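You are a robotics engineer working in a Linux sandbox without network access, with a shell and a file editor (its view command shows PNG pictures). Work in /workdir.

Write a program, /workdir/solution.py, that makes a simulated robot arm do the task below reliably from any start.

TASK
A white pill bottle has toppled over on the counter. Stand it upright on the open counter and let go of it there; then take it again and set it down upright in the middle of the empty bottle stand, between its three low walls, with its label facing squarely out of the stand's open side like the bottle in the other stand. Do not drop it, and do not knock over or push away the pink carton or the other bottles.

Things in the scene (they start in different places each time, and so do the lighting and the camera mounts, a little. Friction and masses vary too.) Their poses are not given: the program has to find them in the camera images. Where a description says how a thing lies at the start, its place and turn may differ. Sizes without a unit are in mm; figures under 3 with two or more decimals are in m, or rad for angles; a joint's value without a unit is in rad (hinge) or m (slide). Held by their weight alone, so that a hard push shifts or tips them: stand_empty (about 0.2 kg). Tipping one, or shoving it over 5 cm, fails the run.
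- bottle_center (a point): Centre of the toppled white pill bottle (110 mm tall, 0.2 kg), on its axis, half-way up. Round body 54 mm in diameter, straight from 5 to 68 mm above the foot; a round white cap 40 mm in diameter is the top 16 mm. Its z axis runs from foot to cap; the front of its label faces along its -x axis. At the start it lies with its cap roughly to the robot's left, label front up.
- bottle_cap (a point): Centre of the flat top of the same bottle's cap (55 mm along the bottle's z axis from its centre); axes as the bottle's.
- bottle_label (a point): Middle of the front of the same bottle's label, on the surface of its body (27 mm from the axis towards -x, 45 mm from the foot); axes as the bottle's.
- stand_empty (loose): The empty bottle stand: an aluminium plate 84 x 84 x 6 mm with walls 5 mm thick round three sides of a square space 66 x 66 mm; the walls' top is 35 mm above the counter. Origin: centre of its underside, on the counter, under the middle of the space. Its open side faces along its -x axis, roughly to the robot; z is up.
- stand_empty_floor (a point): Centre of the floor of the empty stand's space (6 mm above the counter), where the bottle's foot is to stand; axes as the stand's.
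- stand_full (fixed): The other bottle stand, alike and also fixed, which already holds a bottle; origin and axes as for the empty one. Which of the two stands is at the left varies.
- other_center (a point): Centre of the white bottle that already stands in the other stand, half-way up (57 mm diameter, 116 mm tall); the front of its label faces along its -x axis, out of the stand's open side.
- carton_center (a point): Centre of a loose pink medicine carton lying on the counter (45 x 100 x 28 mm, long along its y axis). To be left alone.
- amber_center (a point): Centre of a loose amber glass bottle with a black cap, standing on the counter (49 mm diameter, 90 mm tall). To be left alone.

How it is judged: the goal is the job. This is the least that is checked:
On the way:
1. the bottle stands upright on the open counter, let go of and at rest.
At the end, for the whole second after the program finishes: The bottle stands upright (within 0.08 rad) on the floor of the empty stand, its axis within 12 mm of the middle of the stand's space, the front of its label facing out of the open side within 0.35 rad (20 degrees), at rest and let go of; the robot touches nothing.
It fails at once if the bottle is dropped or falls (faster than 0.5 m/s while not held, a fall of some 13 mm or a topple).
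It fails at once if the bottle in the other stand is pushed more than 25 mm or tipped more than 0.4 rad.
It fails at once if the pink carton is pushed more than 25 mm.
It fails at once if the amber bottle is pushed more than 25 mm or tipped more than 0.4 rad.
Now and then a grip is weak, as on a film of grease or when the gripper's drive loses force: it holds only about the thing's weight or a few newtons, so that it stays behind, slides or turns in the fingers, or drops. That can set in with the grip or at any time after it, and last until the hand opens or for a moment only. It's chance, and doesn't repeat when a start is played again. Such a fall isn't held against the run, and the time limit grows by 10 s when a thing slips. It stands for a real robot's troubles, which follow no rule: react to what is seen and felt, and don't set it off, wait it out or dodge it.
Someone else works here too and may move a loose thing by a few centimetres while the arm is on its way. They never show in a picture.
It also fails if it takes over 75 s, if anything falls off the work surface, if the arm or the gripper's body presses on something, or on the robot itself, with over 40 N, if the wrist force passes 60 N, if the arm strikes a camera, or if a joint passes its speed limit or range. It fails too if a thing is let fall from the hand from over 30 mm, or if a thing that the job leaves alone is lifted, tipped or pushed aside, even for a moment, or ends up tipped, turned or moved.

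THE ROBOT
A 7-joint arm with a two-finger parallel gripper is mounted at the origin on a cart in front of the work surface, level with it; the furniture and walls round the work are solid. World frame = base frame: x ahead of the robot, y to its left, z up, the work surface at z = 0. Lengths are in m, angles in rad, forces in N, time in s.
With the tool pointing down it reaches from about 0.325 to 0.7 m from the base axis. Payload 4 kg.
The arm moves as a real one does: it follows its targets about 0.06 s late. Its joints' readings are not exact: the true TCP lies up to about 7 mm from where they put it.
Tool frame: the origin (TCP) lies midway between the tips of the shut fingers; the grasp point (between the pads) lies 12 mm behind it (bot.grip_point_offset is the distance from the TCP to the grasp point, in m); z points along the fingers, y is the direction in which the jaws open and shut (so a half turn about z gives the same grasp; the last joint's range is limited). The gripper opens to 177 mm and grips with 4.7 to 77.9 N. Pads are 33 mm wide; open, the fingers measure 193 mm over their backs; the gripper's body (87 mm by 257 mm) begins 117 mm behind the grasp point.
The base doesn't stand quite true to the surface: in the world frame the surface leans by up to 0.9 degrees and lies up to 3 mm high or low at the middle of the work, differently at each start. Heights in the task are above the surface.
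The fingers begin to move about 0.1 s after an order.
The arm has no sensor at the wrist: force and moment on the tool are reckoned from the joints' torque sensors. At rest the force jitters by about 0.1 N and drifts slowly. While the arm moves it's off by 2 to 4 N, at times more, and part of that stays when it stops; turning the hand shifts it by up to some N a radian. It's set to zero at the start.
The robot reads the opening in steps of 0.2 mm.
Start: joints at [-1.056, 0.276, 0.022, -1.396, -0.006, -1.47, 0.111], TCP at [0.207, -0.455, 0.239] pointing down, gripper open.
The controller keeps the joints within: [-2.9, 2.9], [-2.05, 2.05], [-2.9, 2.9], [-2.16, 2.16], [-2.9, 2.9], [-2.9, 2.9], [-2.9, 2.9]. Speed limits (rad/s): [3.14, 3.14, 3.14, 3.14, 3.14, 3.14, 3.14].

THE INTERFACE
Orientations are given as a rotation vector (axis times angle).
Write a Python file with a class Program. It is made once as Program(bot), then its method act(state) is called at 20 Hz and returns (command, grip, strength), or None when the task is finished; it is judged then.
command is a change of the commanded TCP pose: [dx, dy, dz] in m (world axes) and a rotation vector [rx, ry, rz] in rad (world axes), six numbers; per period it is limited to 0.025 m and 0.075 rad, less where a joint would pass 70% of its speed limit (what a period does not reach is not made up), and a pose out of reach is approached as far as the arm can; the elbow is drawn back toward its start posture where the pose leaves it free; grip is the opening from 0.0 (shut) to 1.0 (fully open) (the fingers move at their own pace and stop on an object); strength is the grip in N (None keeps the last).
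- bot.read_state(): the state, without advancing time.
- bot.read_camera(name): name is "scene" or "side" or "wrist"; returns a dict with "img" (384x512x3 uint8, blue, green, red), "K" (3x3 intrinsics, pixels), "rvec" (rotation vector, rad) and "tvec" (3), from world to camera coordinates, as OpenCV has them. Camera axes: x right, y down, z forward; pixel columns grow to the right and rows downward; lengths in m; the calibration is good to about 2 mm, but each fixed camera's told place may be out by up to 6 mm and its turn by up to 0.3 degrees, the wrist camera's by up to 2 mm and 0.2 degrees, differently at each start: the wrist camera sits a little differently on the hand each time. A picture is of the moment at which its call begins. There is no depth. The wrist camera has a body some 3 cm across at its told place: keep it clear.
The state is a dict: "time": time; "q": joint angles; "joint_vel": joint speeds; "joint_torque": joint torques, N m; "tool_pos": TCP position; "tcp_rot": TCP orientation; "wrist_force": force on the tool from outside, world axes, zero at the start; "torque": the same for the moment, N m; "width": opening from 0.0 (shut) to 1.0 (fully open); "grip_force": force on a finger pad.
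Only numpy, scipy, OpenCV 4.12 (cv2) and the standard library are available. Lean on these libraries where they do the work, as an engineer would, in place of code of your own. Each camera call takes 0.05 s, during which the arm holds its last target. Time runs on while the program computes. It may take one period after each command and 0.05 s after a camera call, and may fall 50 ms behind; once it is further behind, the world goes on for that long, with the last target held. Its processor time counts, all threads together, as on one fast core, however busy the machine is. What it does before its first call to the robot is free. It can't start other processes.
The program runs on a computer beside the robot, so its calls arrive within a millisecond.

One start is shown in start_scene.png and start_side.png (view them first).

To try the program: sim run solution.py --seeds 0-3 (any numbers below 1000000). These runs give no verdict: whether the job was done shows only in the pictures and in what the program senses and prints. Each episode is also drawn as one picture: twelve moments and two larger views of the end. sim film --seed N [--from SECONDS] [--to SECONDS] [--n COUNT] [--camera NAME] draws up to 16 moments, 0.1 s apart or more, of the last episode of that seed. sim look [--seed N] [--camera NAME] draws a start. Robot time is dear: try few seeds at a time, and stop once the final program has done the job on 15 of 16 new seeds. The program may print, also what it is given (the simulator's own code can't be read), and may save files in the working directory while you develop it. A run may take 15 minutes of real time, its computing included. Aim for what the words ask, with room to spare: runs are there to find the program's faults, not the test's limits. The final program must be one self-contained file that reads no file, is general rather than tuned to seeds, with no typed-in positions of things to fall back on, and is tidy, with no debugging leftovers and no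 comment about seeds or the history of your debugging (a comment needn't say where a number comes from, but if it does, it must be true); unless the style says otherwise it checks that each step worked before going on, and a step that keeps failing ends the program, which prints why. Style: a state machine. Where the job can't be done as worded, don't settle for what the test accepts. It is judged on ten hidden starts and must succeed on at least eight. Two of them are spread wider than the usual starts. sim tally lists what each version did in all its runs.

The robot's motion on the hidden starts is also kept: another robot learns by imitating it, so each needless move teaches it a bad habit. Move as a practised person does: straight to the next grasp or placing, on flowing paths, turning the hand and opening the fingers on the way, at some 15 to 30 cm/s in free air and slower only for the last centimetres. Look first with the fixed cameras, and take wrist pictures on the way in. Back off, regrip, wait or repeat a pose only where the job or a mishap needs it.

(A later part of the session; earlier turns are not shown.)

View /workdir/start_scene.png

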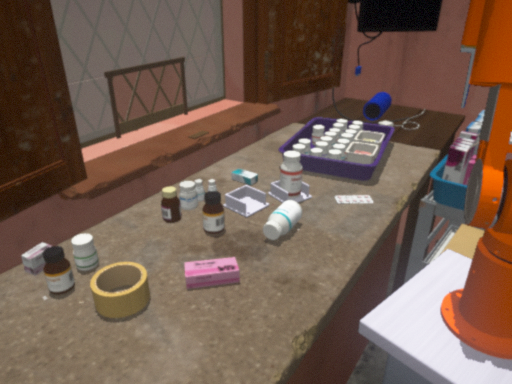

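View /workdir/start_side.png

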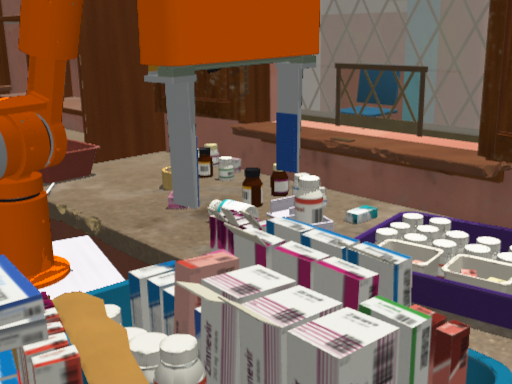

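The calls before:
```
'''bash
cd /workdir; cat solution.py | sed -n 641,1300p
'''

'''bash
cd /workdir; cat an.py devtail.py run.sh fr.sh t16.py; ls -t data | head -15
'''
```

```text
    def look_up(self, field, points):
        cells = ((points - self.CORNER) / self.CELL).T[:field.ndim]
        return ndimage.map_coordinates(field, cells, order=1, mode="nearest")

    def room(self, points):
        """Distance from each of an (n, 3) array of points to the nearest thing but the counter and the bottle."""
        self.survey()
        room = self.look_up(self.clutter_room, points) + np.maximum(points[:, 2] - self.cells[0, 0, -1, 2], 0)
        room = np.minimum(room, np.hypot(points[:, 0], points[:, 1]) - 0.16)
        for where in (self.stand, self.full_stand):
            if where is None:
                continue
            local = apply(np.linalg.inv(where), points)
            for low, high in (((-0.042, -0.042, 0), (0.042, 0.042, STAND_FLOOR)),
                              ((-0.033, -0.038, 0), (0.038, 0.038, STAND_TOP))):
                room = np.minimum(room, box_distance(np.maximum(low - local, local - high)))
            if where is self.full_stand:
                sideways = np.hypot(local[:, 0], local[:, 1]) - 0.029
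                room = np.minimum(room, box_distance(np.c_[sideways, local[:, 2] - 0.122]))
        return room

    def open_ground(self, points):
        """Radius of the bare counter round each point."""
        self.survey()
        return np.minimum(self.look_up(self.bare_room, points), self.room(points * [1, 1, 0] + 0.003 * UP))

    def surface_under(self, bottle):
        """Height of the counter, or of the empty stand's floor if the bottle's foot is over it."""
        if self.stand is not None and np.abs(apply(np.linalg.inv(self.stand), bottle[:3, 3])[:2]).max() < 0.042:
            return self.stand[2, 3] + STAND_FLOOR
        return self.level

    def shortfall(self, hands, opening, held=None):
        """By how much the hand, and the bottle if it is held, come too near to something along these poses."""
        points, wanted = hand_hull(opening)
        placed = np.einsum("nij,kj->nki", hand_axes(hands), points) + hands[:, None, :3]
        room = np.minimum(self.room(placed.reshape(-1, 3)).reshape(len(hands), -1), placed[..., 2] - self.level)
        lack = (wanted - room).max()
        if held is not None:
            placed = np.einsum("nij,kj->nki", hand_axes(hands), apply(held, BOTTLE_HULL)) + hands[:, None, :3]
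            lack = max(lack, 0.006 - self.room(placed.reshape(-1, 3)).min())
        return max(lack, 0.0)


def box_distance(excess):
    """Signed distance to a box, from how far a point lies beyond its faces."""
    return np.linalg.norm(np.maximum(excess, 0), axis=1) + np.minimum(excess.max(1), 0)


FAST, BRISK, CAREFUL, FEELING = 0.28, 0.18, 0.10, 0.03       # speeds
TRAVEL_HEIGHT = 0.18             # of the grasp point, clear of everything on the counter
BODY_GRIP, CAP_GRIP = 0.050, 0.104       # the grasp point's distance from the bottle's foot
LEANS = np.radians([35, 30, 25, 20, 15, 0])
STANDOFF = 0.075
DOOR = 0.08                      # how far before the stand's middle the bottle is lined up with the open side
HOVER = 0.013                    # how far above a surface the bottle is carried

BodyGrasp = namedtuple("BodyGrasp", "yaw tilt opening")


def body_grasp_pose(bottle, grasp):
    yaw = grasp.yaw + wrap(2 * (heading(bottle[:3, 2]) - grasp.yaw)) / 2
    hand = np.r_[apply(bottle, BODY_GRIP * UP), yaw, grasp.tilt]
    return shifted(hand, -0.003 * hand_axes(hand)[:, 2])


def approach(start, hand, standoff):
    """A route from `start` that arcs in over everything and ends along the fingers."""
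    near = shifted(hand, -standoff * hand_axes(hand)[:, 2])
    way = near - start
    distance = np.linalg.norm(way[:2])
    over = near - way * min(0.3, 0.07 / (distance + 1e-6)) * [1, 1, 0, 1, 0]
    over[2], over[4] = max(TRAVEL_HEIGHT, near[2]), 0.6 * near[4]
    route = [Waypoint(over, FAST), Waypoint(near, BRISK), Waypoint(hand, CAREFUL)]
    if start[2] < TRAVEL_HEIGHT - 0.03:
        route.insert(0, Waypoint(np.r_[start[:2], TRAVEL_HEIGHT - 0.01, start[3:]], BRISK))
    return route


def plan_body_grasp(scenery, bottle, start, present=None):
    """How to take the lying bottle, and whether there is room for that.

    The hand leans towards the cap as far as it can, since it has to lean the rest of a right angle the other
    way when the bottle stands.  It keeps to the present plan's way round unless the other is clearly better.
    """
    options = []
    for flipped, lean, opening in itertools.product((False, True), LEANS, (0.080, 0.068)):
        grasp = BodyGrasp(wrap(heading(bottle[:3, 2]) + np.pi * flipped), lean if flipped else -lean, opening)
        route = approach(start, body_grasp_pose(bottle, grasp), STANDOFF)
        hands = between([waypoint.hand for waypoint in route[-3:]])
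        if not reachable(hands).all():
            continue
        lack = scenery.shortfall(hands, opening)
        turns_round = flipped if present is None else abs(grasp.yaw - present.yaw) > 1
        if lack == 0 and lean > 0 and not turns_round:
            return grasp, True
        options.append((100 * lack + 0.6 * turns_round + 0.7 * (lean == 0) - 0.4 * lean - 5 * opening, lack, grasp))
    _, lack, grasp = min(options, default=(0, np.inf, None), key=lambda option: option[0])
    return grasp, lack < 0.012


def upright_tilt(held):
    """The hand's tilt at which a bottle held like this is upright."""
    return np.arctan2(held[0, 2], -held[2, 2])


def at_height(hand, held, height):
    """The hand pose raised or lowered until the held bottle's lowest point is at `height`."""
    return shifted(hand, (height - underside(hand_frame(hand) @ held)) * UP)


def holding(held, spot, height, yaw, tilt):
    """The hand pose that has the bottle's foot over `spot` and its lowest point at `height`."""
    hand = np.r_[0, 0, 0, yaw, tilt]
    return at_height(shifted(hand, (spot - (hand_frame(hand) @ held)[:3, 3]) * [1, 1, 0]), held, height)


def swing(start, held, spot, yaw, level, lift):
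    """Hand poses that raise the bottle a little and swing it upright, ending just above `spot`."""
    end = holding(held, spot, level + HOVER, yaw, upright_tilt(held))
    hands = [shifted(start, 0.8 * lift * UP)]
    hands += [at_height(start + share * (end - start), held, level + lift) for share in (0.25, 0.5, 0.75)]
    if lift > 2 * HOVER:
        hands.append(shifted(end, (lift - HOVER) * UP))
    return hands + [end]


def plan_swing(scenery, start, held):
    """Where to stand the bottle and which way the hand is to point: near, on bare counter, within reach."""
    spots = lattice(np.arange(-0.2, 0.21, 0.02), np.arange(-0.24, 0.25, 0.02), (0,)) + start[:3] * [1, 1, 0]
    ground = scenery.open_ground(spots)
    spots, ground = spots[ground > 0.045], ground[ground > 0.045]
    costs = np.linalg.norm(spots[:, :2] - start[:2], axis=1) + 3 * np.maximum(0.075 - ground, 0)
    if scenery.stand is not None:
        costs += 0.5 * np.linalg.norm(spots - apply(scenery.stand, np.array([-0.12, 0, 0])), axis=1)
    ends = []
    for yaw in start[3] + np.radians(np.r_[-180:-40:20, -40:40:10, 40:181:20]):
        hand = holding(held, np.zeros(3), scenery.level, yaw, upright_tilt(held))
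        ends.append(np.c_[spots + hand[:3], np.tile(hand[3:], (len(spots), 1)), spots,
                          costs + 0.05 * abs(yaw - start[3]) + 0.04 * abs(yaw)])
    ends = np.vstack(ends)
    ends = ends[reachable(ends[:, :5], elbow_limit=2.08)]
    ends = ends[np.argsort(ends[:, -1])[:600]]
    points, wanted = hand_hull(0.08)
    placed = np.einsum("nij,kj->nki", hand_axes(ends[:, :5]), points[::2]) + ends[:, None, :3]
    lacks = (wanted[::2] + 0.008 - scenery.room(placed.reshape(-1, 3)).reshape(placed.shape[:2])).max(1, initial=0)
    best = (0.012, None)
    for lift in (0.016, 0.05):
        for end in ends[np.argsort(ends[:, -1] + 30 * lacks)[:12]]:
            hands = swing(start, held, end[5:8], end[3], scenery.level, lift)
            path = between(hands, 2)
            if reachable(path).all():
                lack = max(scenery.shortfall(path, 2 * BOTTLE_RADIUS, held), scenery.shortfall(end[None, :5], 0.08))
                if lack == 0:
                    return hands
                best = min(best, (lack, hands), key=lambda option: option[0])
    return best[1]


def plan_move_over(scenery, start, held):
    """Hand poses that carry the lying bottle to open counter and turn its cap to the left, ending just above it."""
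    spots = lattice(np.arange(0.38, 0.52, 0.02), np.arange(-0.2, 0.21, 0.02), (0,))
    costs = np.abs(np.linalg.norm(spots, axis=1) - 0.46) - 3 * np.minimum(scenery.open_ground(spots), 0.1)
    cap_offset = heading((hand_frame(start) @ held)[:3, 2]) - start[3]
    for spot in spots[np.argsort(costs)[:8]]:
        end = np.r_[spot[:2], start[2] + HOVER, wrap(heading(spot) + 1.3 - cap_offset), start[4]]
        for lift in (0.005, 0.04, 0.13):
            hands = [shifted(start, (HOVER + lift) * UP), shifted(end, lift * UP), end]
            path = between(hands, 6)
            if reachable(path).all() and scenery.shortfall(path, 2 * BOTTLE_RADIUS, held) == 0:
                return hands
    return None


def resting_tilt(scenery, hand, held):
    """The tilt nearest to the hand's at which the held bottle is upright or lies flat, and there is room."""
    tilts = upright_tilt(held) + np.array([0, -np.pi / 2, np.pi / 2])
    costs = []
    for tilt in tilts:
        end = at_height(np.r_[hand[:4], tilt], held, scenery.level)[None]
        costs.append(abs(tilt - hand[4]) + 100 * scenery.shortfall(end, 2 * BOTTLE_RADIUS) + 3 * (not reachable(end)[0]))
    return tilts[np.argmin(costs)]


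def plan_cap_yaw(bottle, stand, present):
    """The hand's yaw for taking the cap such that it faces into the stand, more or less, when the label is right."""
    turn = wrap(heading(stand[:3, 0]) - heading(bottle[:3, 0]))
    yaws = np.r_[present, np.radians(np.arange(-160, 161, 10))]
    off_line = np.abs(wrap(yaws + turn - heading(stand[:3, 0])))
    costs = np.abs(yaws - present) + 3 * np.maximum(off_line - 0.4, 0)
    hands = np.c_[np.tile(apply(bottle, CAP_GRIP * UP), (len(yaws), 1)), yaws, 0 * yaws]
    return yaws[np.argmin(costs + 100 * ~reachable(hands))]


def carry_route(stand, foot, start, held, lift):
    """Waypoints that lift the bottle from `foot`, turn its label while taking it to the stand's open side,
    and bring it in between the walls."""
    tilt = upright_tilt(held)
    label = heading((hand_frame(np.r_[0, 0, 0, 0, tilt]) @ held)[:3, 0])
    yaw, height = wrap(heading(stand[:3, 0]) - label), stand[2, 3] + STAND_FLOOR + lift
    door = apply(stand, np.array([-way_in(stand, foot), 0, 0]))
    return [Waypoint(holding(held, foot, height, start[3], start[4]), CAREFUL if lift < HOVER else BRISK),
            Waypoint(holding(held, door, height, yaw, tilt), BRISK),
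            Waypoint(holding(held, stand[:3, 3], height, yaw, tilt), CAREFUL)]


def way_in(stand, foot):
    """How far before the stand's middle the straight way in begins: DOOR, or less if the bottle is already on it."""
    along, aside, _ = apply(np.linalg.inv(stand), foot)
    return -along if abs(aside) < 0.015 and -DOOR < along < 0.02 else DOOR


def plan_lift(scenery, foot, start, held):
    """The least height above the stand's floor at which the way to the stand is free."""
    for lift in (HOVER - 0.002, STAND_TOP + 0.005, 0.135):
        path = between([waypoint.hand for waypoint in carry_route(scenery.stand, foot, start, held, lift)[:2]], 8)
        if way_in(scenery.stand, foot) < DOOR or scenery.shortfall(path, 2 * CAP_RADIUS, held) < 0.002:
            break
    return lift


# --------------------------------------------------------------------------------------- the state machine

class State(Enum):
    SURVEY = auto()              # find everything with the scene camera
    TAKE_BODY = auto()           # reach for the lying bottle and grip it
    STAND_UP = auto()            # swing it upright and set it on the counter
    MOVE_OVER = auto()           # where it cannot be swung up: lay it down in a better place
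    LET_GO = auto()              # open, and see how it stands
    TAKE_CAP = auto()            # grip the standing bottle from above
    CARRY = auto()               # bring it into the stand and set it down
    WITHDRAW = auto()            # open, rise and check the result
    PUT_DOWN = auto()            # after a slip: rest the bottle on the counter
    RELOCATE = auto()            # after a mishap: find the bottle again
    FIND_STAND = auto()          # if no picture has shown the empty stand: look for it from above
    DONE = auto()
    FAILED = auto()


GRIP_FORCE, WEAK_GRIP = 35.0, 24.0
TOUCH, BUMP = 5.0, 22.0          # jolts that mean a landing, and a collision
SLIP = 0.005
LABEL_TOLERANCE = 0.2
LIFT_OFF = 0.007                 # a rise of the hand after which a bottle left behind shows as a slip
LOOKOUTS = np.array([[0.48, 0.1, 0.25], [0.48, -0.14, 0.25]])      # for the hand, together covering its reach
PLATE_REACH = 0.068              # nearer to the stand's middle than this, the bottle's foot is over its plate
MAX_VISITS = 7
TIME_LIMIT = 72.0


class Program:
    """Each state is a generator that yields once per control period and returns the next state."""

    def __init__(self, bot):
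        self.bot = bot
        self.scenery = Scenery()
        self.arm = None
        self.bottle = None           # the bottle's pose in the world
        self.held = None             # its pose in the hand, while it is gripped
        self.gripped_as = None       # its pose in the hand when the fingers closed
        self.held_width = 0.0
        self.looked_at = self.stand_seen_at = -np.inf
        self.overview = None         # the scene camera's first picture
        self.trouble = "none"
        self.visits = dict.fromkeys(State, 0)
        self.enter(State.SURVEY)

    def act(self, state):
        if self.arm is None:
            self.arm = Arm(state)
        self.arm.feel(state)
        while self.state not in (State.DONE, State.FAILED):
            try:
                next(self.steps)
                return self.arm.command()
            except StopIteration as end:
                self.enter(end.value)
        return None

    def enter(self, state):
        self.visits[state] += 1
        if state not in (State.DONE, State.FAILED):
            if self.arm is not None and self.arm.time > TIME_LIMIT:
                state = self.give_up(f"out of time; last trouble: {self.trouble}")
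            elif self.visits[state] > MAX_VISITS:
                state = self.give_up(f"{state.name} keeps failing; last trouble: {self.trouble}")
            else:
                self.steps = getattr(self, state.name.lower())()
        self.state = state

    def mishap(self, reason, remedy):
        self.trouble = reason
        print(f"{self.arm.time:.1f} s, {self.state.name}: {reason}")
        self.arm.halt()
        return remedy

    @staticmethod
    def give_up(reason):
< truncated lines 299-352 >
...e if fit.good else self.held
        change = seen @ np.linalg.inv(self.gripped_as)
        slip = max(np.linalg.norm(change[:3, 3]), 0.06 * np.linalg.norm(seen[:3, 2] - self.gripped_as[:3, 2]))
        if slip > SLIP or (fit.support > 0.9 and fit.seen > 0.5):
            self.held = seen
        self.bottle = view.hand @ self.held
        return slip

    def scene_mask(self, view):
        """The pixels in which neither the hand nor the full stand can hide the bottle."""
        full_stand = self.scenery.full_stand
        in_front = view.scale(full_stand[:3, 3]) > view.scale(self.bottle[:3, 3])
        return view.without((FULL_STAND, full_stand if in_front else None))

    def see_label_from_afar(self, view):
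        """Update the standing bottle's turn from a scene picture, which shows its label where the wrist's does not."""
        fit = best_fit(view, BOTTLE, [self.bottle], 0.025, FROM_AFAR, view.without(*self.stands()))
        if fit and fit.conflict < 0.1 and view.band_shown(BOTTLE, fit.pose) > 0.3:
            labelled = read_label(view, fit.pose, self.scene_mask(view))
            self.bottle = pose(self.bottle[:3, 3], heading(labelled[:3, 0]))

    # ---- steps that several states share

    def grip(self, diameter):
        """Close on the bottle; return whether the fingers hold something of the right size."""
        arm = self.arm
        arm.opening, arm.strength = 0.0, GRIP_FORCE
        for _ in range(20):
            before = arm.width
            yield
            if arm.squeeze > 2 and abs(arm.width - before) < 0.0005:
                break
        if abs(arm.width - diameter) > 0.005:
            return False
        view = self.look()
        self.see_bottle(view)
        self.see_empty_stand(view)
        self.held = self.gripped_as = np.linalg.inv(view.hand) @ self.bottle
        self.held_width = arm.width
        return True

    def release(self, opening):
        self.arm.opening, self.held = opening, None
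        for _ in range(12):
            yield
            if self.arm.width > opening - 0.012:
                break

    def lost_grip(self):
        return self.arm.width < self.held_width - 0.004

    def bumped(self):
        """Whether the hand has run into something; if so, it stops and gives way."""
        jolt = self.arm.jolt
        if np.linalg.norm(jolt) < BUMP:
            return False
        self.arm.halt(self.arm.frame[:3, 3] - self.arm.target[:3] + 0.004 * unit(jolt))
        return True

    def felt_trouble(self, press_on=False):
        """The state that deals with a lost grip, a bump or, unless told to press on, a weak grip; else None."""
        if self.lost_grip():
            return self.mishap("the bottle slid out of the fingers", State.RELOCATE)
        if self.bumped():
            return self.mishap("the bottle or the hand bumped into something", State.PUT_DOWN)
        if self.arm.squeeze < WEAK_GRIP and not press_on:
            return self.mishap("the grip has lost its force", State.PUT_DOWN)
        return None

    def carrying_trouble(self, look_interval):
        """The state that deals with trouble that is felt, or with a slip that is seen; None while all is well."""
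        trouble = self.felt_trouble()
        if not trouble and self.look_due(look_interval) and self.see_held(self.look()) > SLIP:
            return self.mishap("the bottle slipped in the fingers", State.PUT_DOWN)
        return trouble

    def lower(self, move, surface):
        """Run a move that ends below `surface` until the bottle lands; return whether it did."""
        while move.under_way():
            yield
            if self.arm.jolt[2] > TOUCH and underside(self.arm.frame @ self.held) < surface + HOVER - 0.002:
                self.arm.halt((0, 0, self.arm.frame[2, 3] - self.arm.target[2]))
                return True
        return False

    def astride(self, hand, radius):
        """Whether the open fingers are already on both sides of the bottle, so that they can go straight to `hand`."""
        arm = self.arm
        ends = apply(np.linalg.inv(arm.frame) @ self.bottle, np.outer([0.02, 0.09], UP))
        return (np.abs(ends[:, 1]).max() < arm.opening / 2 - radius - 0.002 and abs(hand[3] - arm.target[3]) < 0.5
                and np.linalg.norm(hand[:3] - arm.target[:3]) < 0.08)

    # ---- the states

    def survey(self):
        scenery = self.scenery
        if self.overview is None:
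            view = self.overview = self.look("scene")
        else:
            yield from self.rise_to(LOOKOUTS[self.visits[State.SURVEY] % len(LOOKOUTS)])
            view = self.look()
        if self.bottle is None:
            self.bottle = find_bottle(view, view.clear, FROM_AFAR)
        if scenery.full_stand is None:
            scenery.full_stand = find_full_stand(view, view.without((BOTTLE, self.bottle)))
        if self.bottle is None or scenery.full_stand is None:
            return self.mishap("the bottle or the full stand is not to be seen", State.SURVEY)
        mask = view.without((BOTTLE, self.bottle), (FULL_STAND, scenery.full_stand))
        scenery.stand = find_empty_stand(view, mask, FROM_AFAR)
        scenery.carve(self.overview, self.bottle)
        return State.TAKE_BODY

    def take_body(self):
        arm, scenery, start = self.arm, self.scenery, self.arm.target
        grasp, has_room = plan_body_grasp(scenery, self.bottle, start)
        if grasp is None:
            return self.give_up("the bottle lies out of reach")
        direct = has_room and self.astride(body_grasp_pose(self.bottle, grasp), BOTTLE_RADIUS)

        def route():
            waypoints = approach(start, body_grasp_pose(self.bottle, grasp), STANDOFF)
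            return waypoints[-1:] if direct else waypoints

        move, seen_at = Move(arm, route), -np.inf
        while move.under_way():
            arm.opening = grasp.opening
            yield
            distance = np.linalg.norm(body_grasp_pose(self.bottle, grasp)[:3] - arm.frame[:3, 3])
            if self.bumped():
                return self.mishap("the hand bumped into something", State.RELOCATE)
            if direct or move.leg < len(route()) - 3:
                continue
            if move.leg >= len(route()) - 1 and distance < STANDOFF:
                if arm.time - seen_at > 1.2:
                    return self.mishap("the bottle is not where it was", State.RELOCATE)
                if not has_room:
                    return self.mishap("there is no room for the hand round the bottle", State.RELOCATE)
            if 0.025 < distance < (0.3 if scenery.stand is None else 0.2) and self.look_due():
                view, before = self.look(), self.bottle
                if self.see_bottle(view):
                    seen_at = arm.time
                self.see_full_stand(view)
                self.see_empty_stand(view)
                moved = gap_between(self.bottle, before) > 0.008
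                if moved or distance > STANDOFF:
                    scenery.carve(view, self.bottle)
                    replanned, has_room = plan_body_grasp(scenery, self.bottle, start, grasp)
                    grasp = replanned or grasp
                if moved and move.leg >= len(route()) - 1:
                    arm.halt()
                    move.leg = len(route()) - 2
        if not (yield from self.grip(2 * BOTTLE_RADIUS)):
            return self.mishap("the fingers missed the bottle", State.RELOCATE)
        scenery.level = underside(self.bottle)
        return State.STAND_UP

    def stand_up(self):
        arm, level, start = self.arm, self.scenery.level, self.arm.target
        hands = plan_swing(self.scenery, start, self.held)
        if hands is None:
            return State.MOVE_OVER
        route = [Waypoint(hands[0], CAREFUL)] + [Waypoint(hand, BRISK) for hand in hands[1:]]
        route.append(Waypoint(shifted(hands[-1], -(HOVER + 0.012) * UP), FEELING))
        move = Move(arm, lambda: route)
        while move.under_way() and abs(arm.target[4] - hands[-1][4]) > 0.04:
            yield
            risen = arm.frame[2, 3] - start[2]
            trouble = self.carrying_trouble(look_interval=0.3 if move.leg < 3 and risen > LIFT_OFF else 0.6)
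            if trouble:
                return trouble
        yield
        trouble = self.carrying_trouble(look_interval=0.1)
        if trouble:
            return trouble
        if not (yield from self.lower(move, level)):
            return self.mishap("the bottle did not land", State.PUT_DOWN)
        return State.LET_GO

    def move_over(self):
        arm = self.arm
        hands = plan_move_over(self.scenery, arm.target, self.held)
        if hands is None:
            yield from self.release(0.07)
            return self.give_up("there is no room within reach to stand the bottle up")
        route = [Waypoint(hand, BRISK) for hand in hands]
        route.append(Waypoint(shifted(hands[-1], -(HOVER + 0.008) * UP), FEELING))
        move = Move(arm, lambda: route)
        while move.under_way() and move.leg < len(hands):
            yield
            trouble = self.carrying_trouble(look_interval=0.4)
            if trouble:
                return trouble
        yield
        yield from self.lower(move, self.scenery.level)
        self.bottle = arm.frame @ self.held
        return State.RELOCATE

    def let_go(self):
        foot = self.arm.frame @ self.held
        self.bottle = pose(foot[:3, 3], heading(foot[:3, 0]))
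        yield from self.release(0.082)
        view = self.look()
        if not self.see_bottle(view):
            return self.mishap("the bottle is not standing where it was put", State.RELOCATE)
        self.see_empty_stand(view)
        return State.TAKE_CAP

    def take_cap(self):
        arm, scenery, start = self.arm, self.scenery, self.arm.target
        if scenery.stand is None:
            return State.FIND_STAND
        yaw = plan_cap_yaw(self.bottle, scenery.stand, start[3])

        def grasp():
            return np.r_[apply(self.bottle, CAP_GRIP * UP), yaw, 0]

        direct = self.astride(np.r_[grasp()[:3], start[3:]], BOTTLE_RADIUS)

        def route():
            if not direct:
                return approach(start, grasp(), 0.045)
            return [Waypoint(np.r_[grasp()[:3], start[3], 0], CAREFUL), Waypoint(grasp(), CAREFUL)]

        move = Move(arm, route)
        while move.under_way():
            yield
            if self.bumped():
                return self.mishap("the hand bumped into something", State.RELOCATE)
            distance = np.linalg.norm(grasp()[:3] - arm.frame[:3, 3])
            arm.opening = 0.064 if distance < 0.012 else 0.082
            if 0.012 < distance < 0.15 and self.look_due(0.8 if direct else 0.3):
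                view, before = self.look(), self.bottle
                self.see_bottle(view)
                self.see_empty_stand(view)
                if gap_between(self.bottle, before) > 0.01:
                    return self.mishap("the bottle was moved", State.TAKE_CAP)
        if not (yield from self.grip(2 * CAP_RADIUS)):
            return self.mishap("the fingers missed the cap", State.RELOCATE)
        return State.CARRY

    def carry(self):
        arm, scenery, start, foot = self.arm, self.scenery, self.arm.target, self.bottle[:3, 3]
        lift = plan_lift(scenery, foot, start, self.held)

        def route():
            waypoints = carry_route(scenery.stand, foot, start, self.held, lift)
            above = shifted(waypoints[-1].hand, (HOVER - 0.002 - lift) * UP)
            return waypoints + [Waypoint(above, CAREFUL), Waypoint(shifted(above, -(HOVER + 0.008) * UP), FEELING)]

        move = Move(arm, route)
        while move.under_way():
            yield
            distance = np.linalg.norm((arm.frame @ self.held)[:2, 3] - scenery.stand[:2, 3])
            if distance < 0.004 and move.leg >= 4:
                break
            trouble = self.felt_trouble(press_on=self.over_plate())
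            if trouble:
                return trouble
            if distance < DOOR and arm.time - self.stand_seen_at > 2.0:
                scenery.stand = None
                return self.mishap("the empty stand is not where it was", State.PUT_DOWN)
            if distance > 0.015 and self.look_due(0.3 if arm.frame[2, 3] - start[2] > LIFT_OFF else 0.6):
                view, before = self.look(), scenery.stand
                slip = self.see_held(view)
                if np.isinf(slip) or (slip > SLIP and not self.over_plate()):
                    return self.mishap("the bottle slipped in the fingers", State.PUT_DOWN)
                self.see_empty_stand(view)
                if np.linalg.norm(scenery.stand[:2, 3] - before[:2, 3]) > 0.008 and move.leg >= 2:
                    arm.halt()
                    move.leg = 1
        if not (yield from self.lower(move, scenery.stand[2, 3] + STAND_FLOOR)):
            return self.mishap("the bottle did not land", State.PUT_DOWN)
        return State.WITHDRAW

    def over_plate(self):
        """Whether the held bottle is in the air over the stand's plate, so that its middle is the place to rest it."""
        foot = apply(np.linalg.inv(self.scenery.stand), (self.arm.frame @ self.held)[:3, 3])
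        return np.linalg.norm(foot[:2]) < PLATE_REACH and foot[2] > STAND_FLOOR + 0.003

    def withdraw(self):
        arm, stand = self.arm, self.scenery.stand
        if self.held is not None:
            bottle = arm.frame @ self.held
            self.bottle = pose(bottle[:3, 3], heading(bottle[:3, 0]))
            yield from self.release(0.064)
        route = [Waypoint(np.r_[arm.target[:2], stand[2, 3] + TRAVEL_HEIGHT - 0.01, arm.target[3:]], BRISK)]
        move = Move(arm, lambda: route)
        while move.under_way():
            yield
        view = self.look("scene")
        mask = view.without(self.stands()[1])
        both = best_fit(view, FILLED_STAND, [stand], 0.02, FROM_AFAR, mask)
        if not both or both.merit < 0.3 or view.band_shown(FILLED_STAND, both.pose) < 0.3:
            return self.mishap("the bottle is not seen standing in the stand", State.RELOCATE)
        bottle = pose(apply(both.pose, STAND_FLOOR * UP), heading(self.bottle[:3, 0]))
        bottle = Fit(view, BOTTLE, bottle, FROM_AFAR, mask * view.without((STAND, both.pose)), reaches=(3, 3)).pose
        plate = Fit(view, STAND, both.pose, FROM_AFAR, mask * view.without((BOTTLE, bottle)), reaches=(3, 3)).pose
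        if np.linalg.norm(bottle[:2, 3] - plate[:2, 3]) > 0.009:
            return self.mishap("the bottle is off the middle of the stand", State.RELOCATE)
        label = heading(read_label(view, bottle, self.scene_mask(view))[:3, 0])
        if abs(wrap(label - heading(stand[:3, 0]))) > LABEL_TOLERANCE:
            self.bottle = pose(self.bottle[:3, 3], label)
            return self.mishap("the label is askew", State.TAKE_CAP)
        return State.DONE

    def put_down(self):
        arm, scenery = self.arm, self.scenery
        yield
        route = []
```

```text
import sys,glob,pickle
from solution import *
np.set_printoptions(precision=1,suppress=True,linewidth=220)
def load(k):
    f=sorted(glob.glob('data/r_*'));return pickle.load(open(f[int(k)] if len(k)<5 else [x for x in f if k in x][0],'rb'))
def mkview(p):return View(p['shot'],Arm.frame_of(p['st']),p['st']['width']*FULL_OPENING)
def sheet(pics,n=5):
    T=[]
    for p in pics:
        v=mkview(p);im=p['shot']['img'].copy();a=p['after']
        b=a['bottle'] if a['held'] is None or p['before']['held'] is None else v.hand@a['held']
        for sh,w,col in((BOTTLE,b,(0,0,255)),(STAND,a['stand'],(0,255,0)),(FULL_STAND,a['full'],(255,0,255))):
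            if w is None:continue
            for u in v.project(v.outline(sh,w)[0]):
                if 0<=u[0]<511 and 0<=u[1]<383:im[int(round(u[1])),int(round(u[0]))]=col
        im=im[:330,56:456].copy();cv2.putText(im,'%.2f %s'%(p['st']['time'],p['state']),(3,15),0,.5,(0,255,255));T.append(im)
    T+=[T[0]*0]*(-len(T)%n)
    cv2.imwrite('m.png',np.vstack([np.hstack(T[i:i+n]) for i in range(0,len(T),n)]))
if __name__=='__main__':
    log,pics,_=load(sys.argv[2]);t0,t1=(float(x) for x in sys.argv[3:5]) if len(sys.argv)>3 else(0,99)
    if 'l' in sys.argv[1]:
      for l in log:
        st=l['st']
        if t0<=st['time']<=t1:
            F=Arm.frame_of(st);print('%.2f %-9s'%(st['time'],l['state']),l['target']*[1e3,1e3,1e3,57.3,57.3],'err',(F[:3,3]-l['target'][:3])*1e3,'F',st['wrist_force'],'j',l['jolt'],'w %.1f g %.0f cpu %.0f'%(st['width']*177,st['grip_force'],l['cpu']*1e3),'q4,7 %.2f %.2f v %.1f'%(st['q'][3],st['q'][6],abs(st['joint_vel']).max()))
    pics=[p for p in pics if t0<=p['st']['time']<=t1]
    if 'p' in sys.argv[1]:
      for p in pics:
        a=p['after'];v=mkview(p);m=v.without((STAND,a['stand']),(FULL_STAND,a['full']));b=a['bottle']
        if p['before']['held'] is not None and a['held'] is not None:
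            e=v.hand@p['before']['held'];f=Fit(v,BOTTLE,e,IN_HAND,m,v.hand[:3,:3],(9,5,3));x='slip %.1f'%(gap_between(f.pose,e)*1e3)
        else:f=Fit(v,BOTTLE,b,FROM_NEAR,m);x=''
        s='' 
        if a['stand'] is not None:
            g=Fit(v,STAND,a['stand'],FROM_NEAR,v.without((BOTTLE,b),(FULL_STAND,a['full'])));s=(a['stand'][:3,3]*1e3,round(57.3*heading(a['stand'][:3,0]),1),'%.2f %.2f %.2f'%(g.support,g.conflict,g.seen))
        print('%.2f %-9s'%(p['st']['time'],p['state']),b[:3,3]*1e3,'%.1f'%(57.3*heading(b[:3,0 if is_upright(b) else 2])),'%.2f %.2f %.2f'%(f.support,f.conflict,f.seen),x,'|',*s)
      sheet(pics)


import pickle as _pk, time as _tm
np.set_printoptions(precision=4,suppress=True,linewidth=200)
_Base=Program
class Program(_Base):
    def __init__(s,bot):
        s.log=[];s.pics=[];s.marks=[]
        super().__init__(bot)
    def enter(s,st):
        s.marks.append((st.name,round(s.arm.time,2) if s.arm else 0));super().enter(st)
    def look(s,camera='wrist'):
        st=s.bot.read_state();s.looked_at=st['time'];shot=s.bot.read_camera(camera)
        s.pics.append(dict(cam=camera,shot=shot,st=st,state=s.state.name,before=s.snap()))
        return View(shot,Arm.frame_of(st),st['width']*FULL_OPENING)
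    def snap(s): return dict(bottle=s.bottle,held=s.held,stand=s.scenery.stand,full=s.scenery.full_stand)
    def act(s,st):
        t=_tm.process_time()
        try: c=super().act(st)
        except Exception:
            import traceback;print(traceback.format_exc());c=None
        for p in s.pics:
            if 'after' not in p:p['after']=s.snap()
        if c is not None and hasattr(s,'meddle'):c=s.meddle(c)
        s.log.append(dict(st=st,target=s.arm.target,state=s.state.name,cpu=_tm.process_time()-t,jolt=s.arm.jolt,c=c))
        if c is None:
            name=f'data/r_{_tm.time_ns()}.pkl';print(name,' '.join(f'{a}@{b}' for a,b in s.marks))
            _pk.dump((s.log,s.pics,s.scenery.empty),open(name,'wb'))
        return c
#!/bin/bash
cat solution.py devtail.py $2 > dev.py; sim run dev.py --seeds $1
#!/bin/bash
# name seed cond dur spoof
(cat solution.py devtail.py; sed "s/COND/$3/;s/DUR/$4/;s/SPOOF/$5/" fault.py) > dev_$1.py; echo "== $1"; sim run dev_$1.py --seeds $2
from an import *
import types
for f in sorted(glob.glob('data/r_*')):
    log,pics,_=pickle.load(open(f,'rb'));p=pics[-1]
    if p['state']!='WITHDRAW':continue
    v=mkview(p);a=p['after'];mask=v.without((FULL_STAND,a['full']))
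    P=Program(None);P.scenery.stand=a['stand'];P.scenery.full_stand=a['full'];P.bottle=pose(a['bottle'][:3,3],heading(a['stand'][:3,0]))
    both=best_fit(v,FILLED_STAND,[a['stand']],.02,FROM_AFAR,mask)
    b=pose(apply(both.pose,STAND_FLOOR*UP),heading(a['stand'][:3,0]))
    b=Fit(v,BOTTLE,b,FROM_AFAR,mask*v.without((STAND,both.pose)),reaches=(3,3)).pose
    pl=Fit(v,STAND,both.pose,FROM_AFAR,mask*v.without((BOTTLE,b)),reaches=(3,3)).pose
    r=read_label(v,b,P.scene_mask(v));b0=P.bottle;P.see_label_from_afar(v)
    print(f[-15:-9],'merit %.2f'%both.merit,(np.linalg.inv(pl)@b)[:2,3]*1e3,'label','-' if r is b else round(np.degrees(heading((np.linalg.inv(b)@r)[:3,0]))),round(np.degrees(heading((np.linalg.inv(b0)@P.bottle)[:3,0])),1))
r_1799221192184717485.pkl
r_1799221185733253860.pkl
r_1799221170685847716.pkl
r_1799221154739773887.pkl
r_1799221149905176225.pkl
r_1799221145435655502.pkl
r_1799221128881156628.pkl
r_1799221120295719880.pkl
r_1799221119406355903.pkl
r_1799221113494765305.pkl
start_1799221014690785105.pkl
start_1799221014620764399.pkl
start_1799221012913124930.pkl
start_1799221012274077169.pkl
start_1799221009068994370.pkl
```

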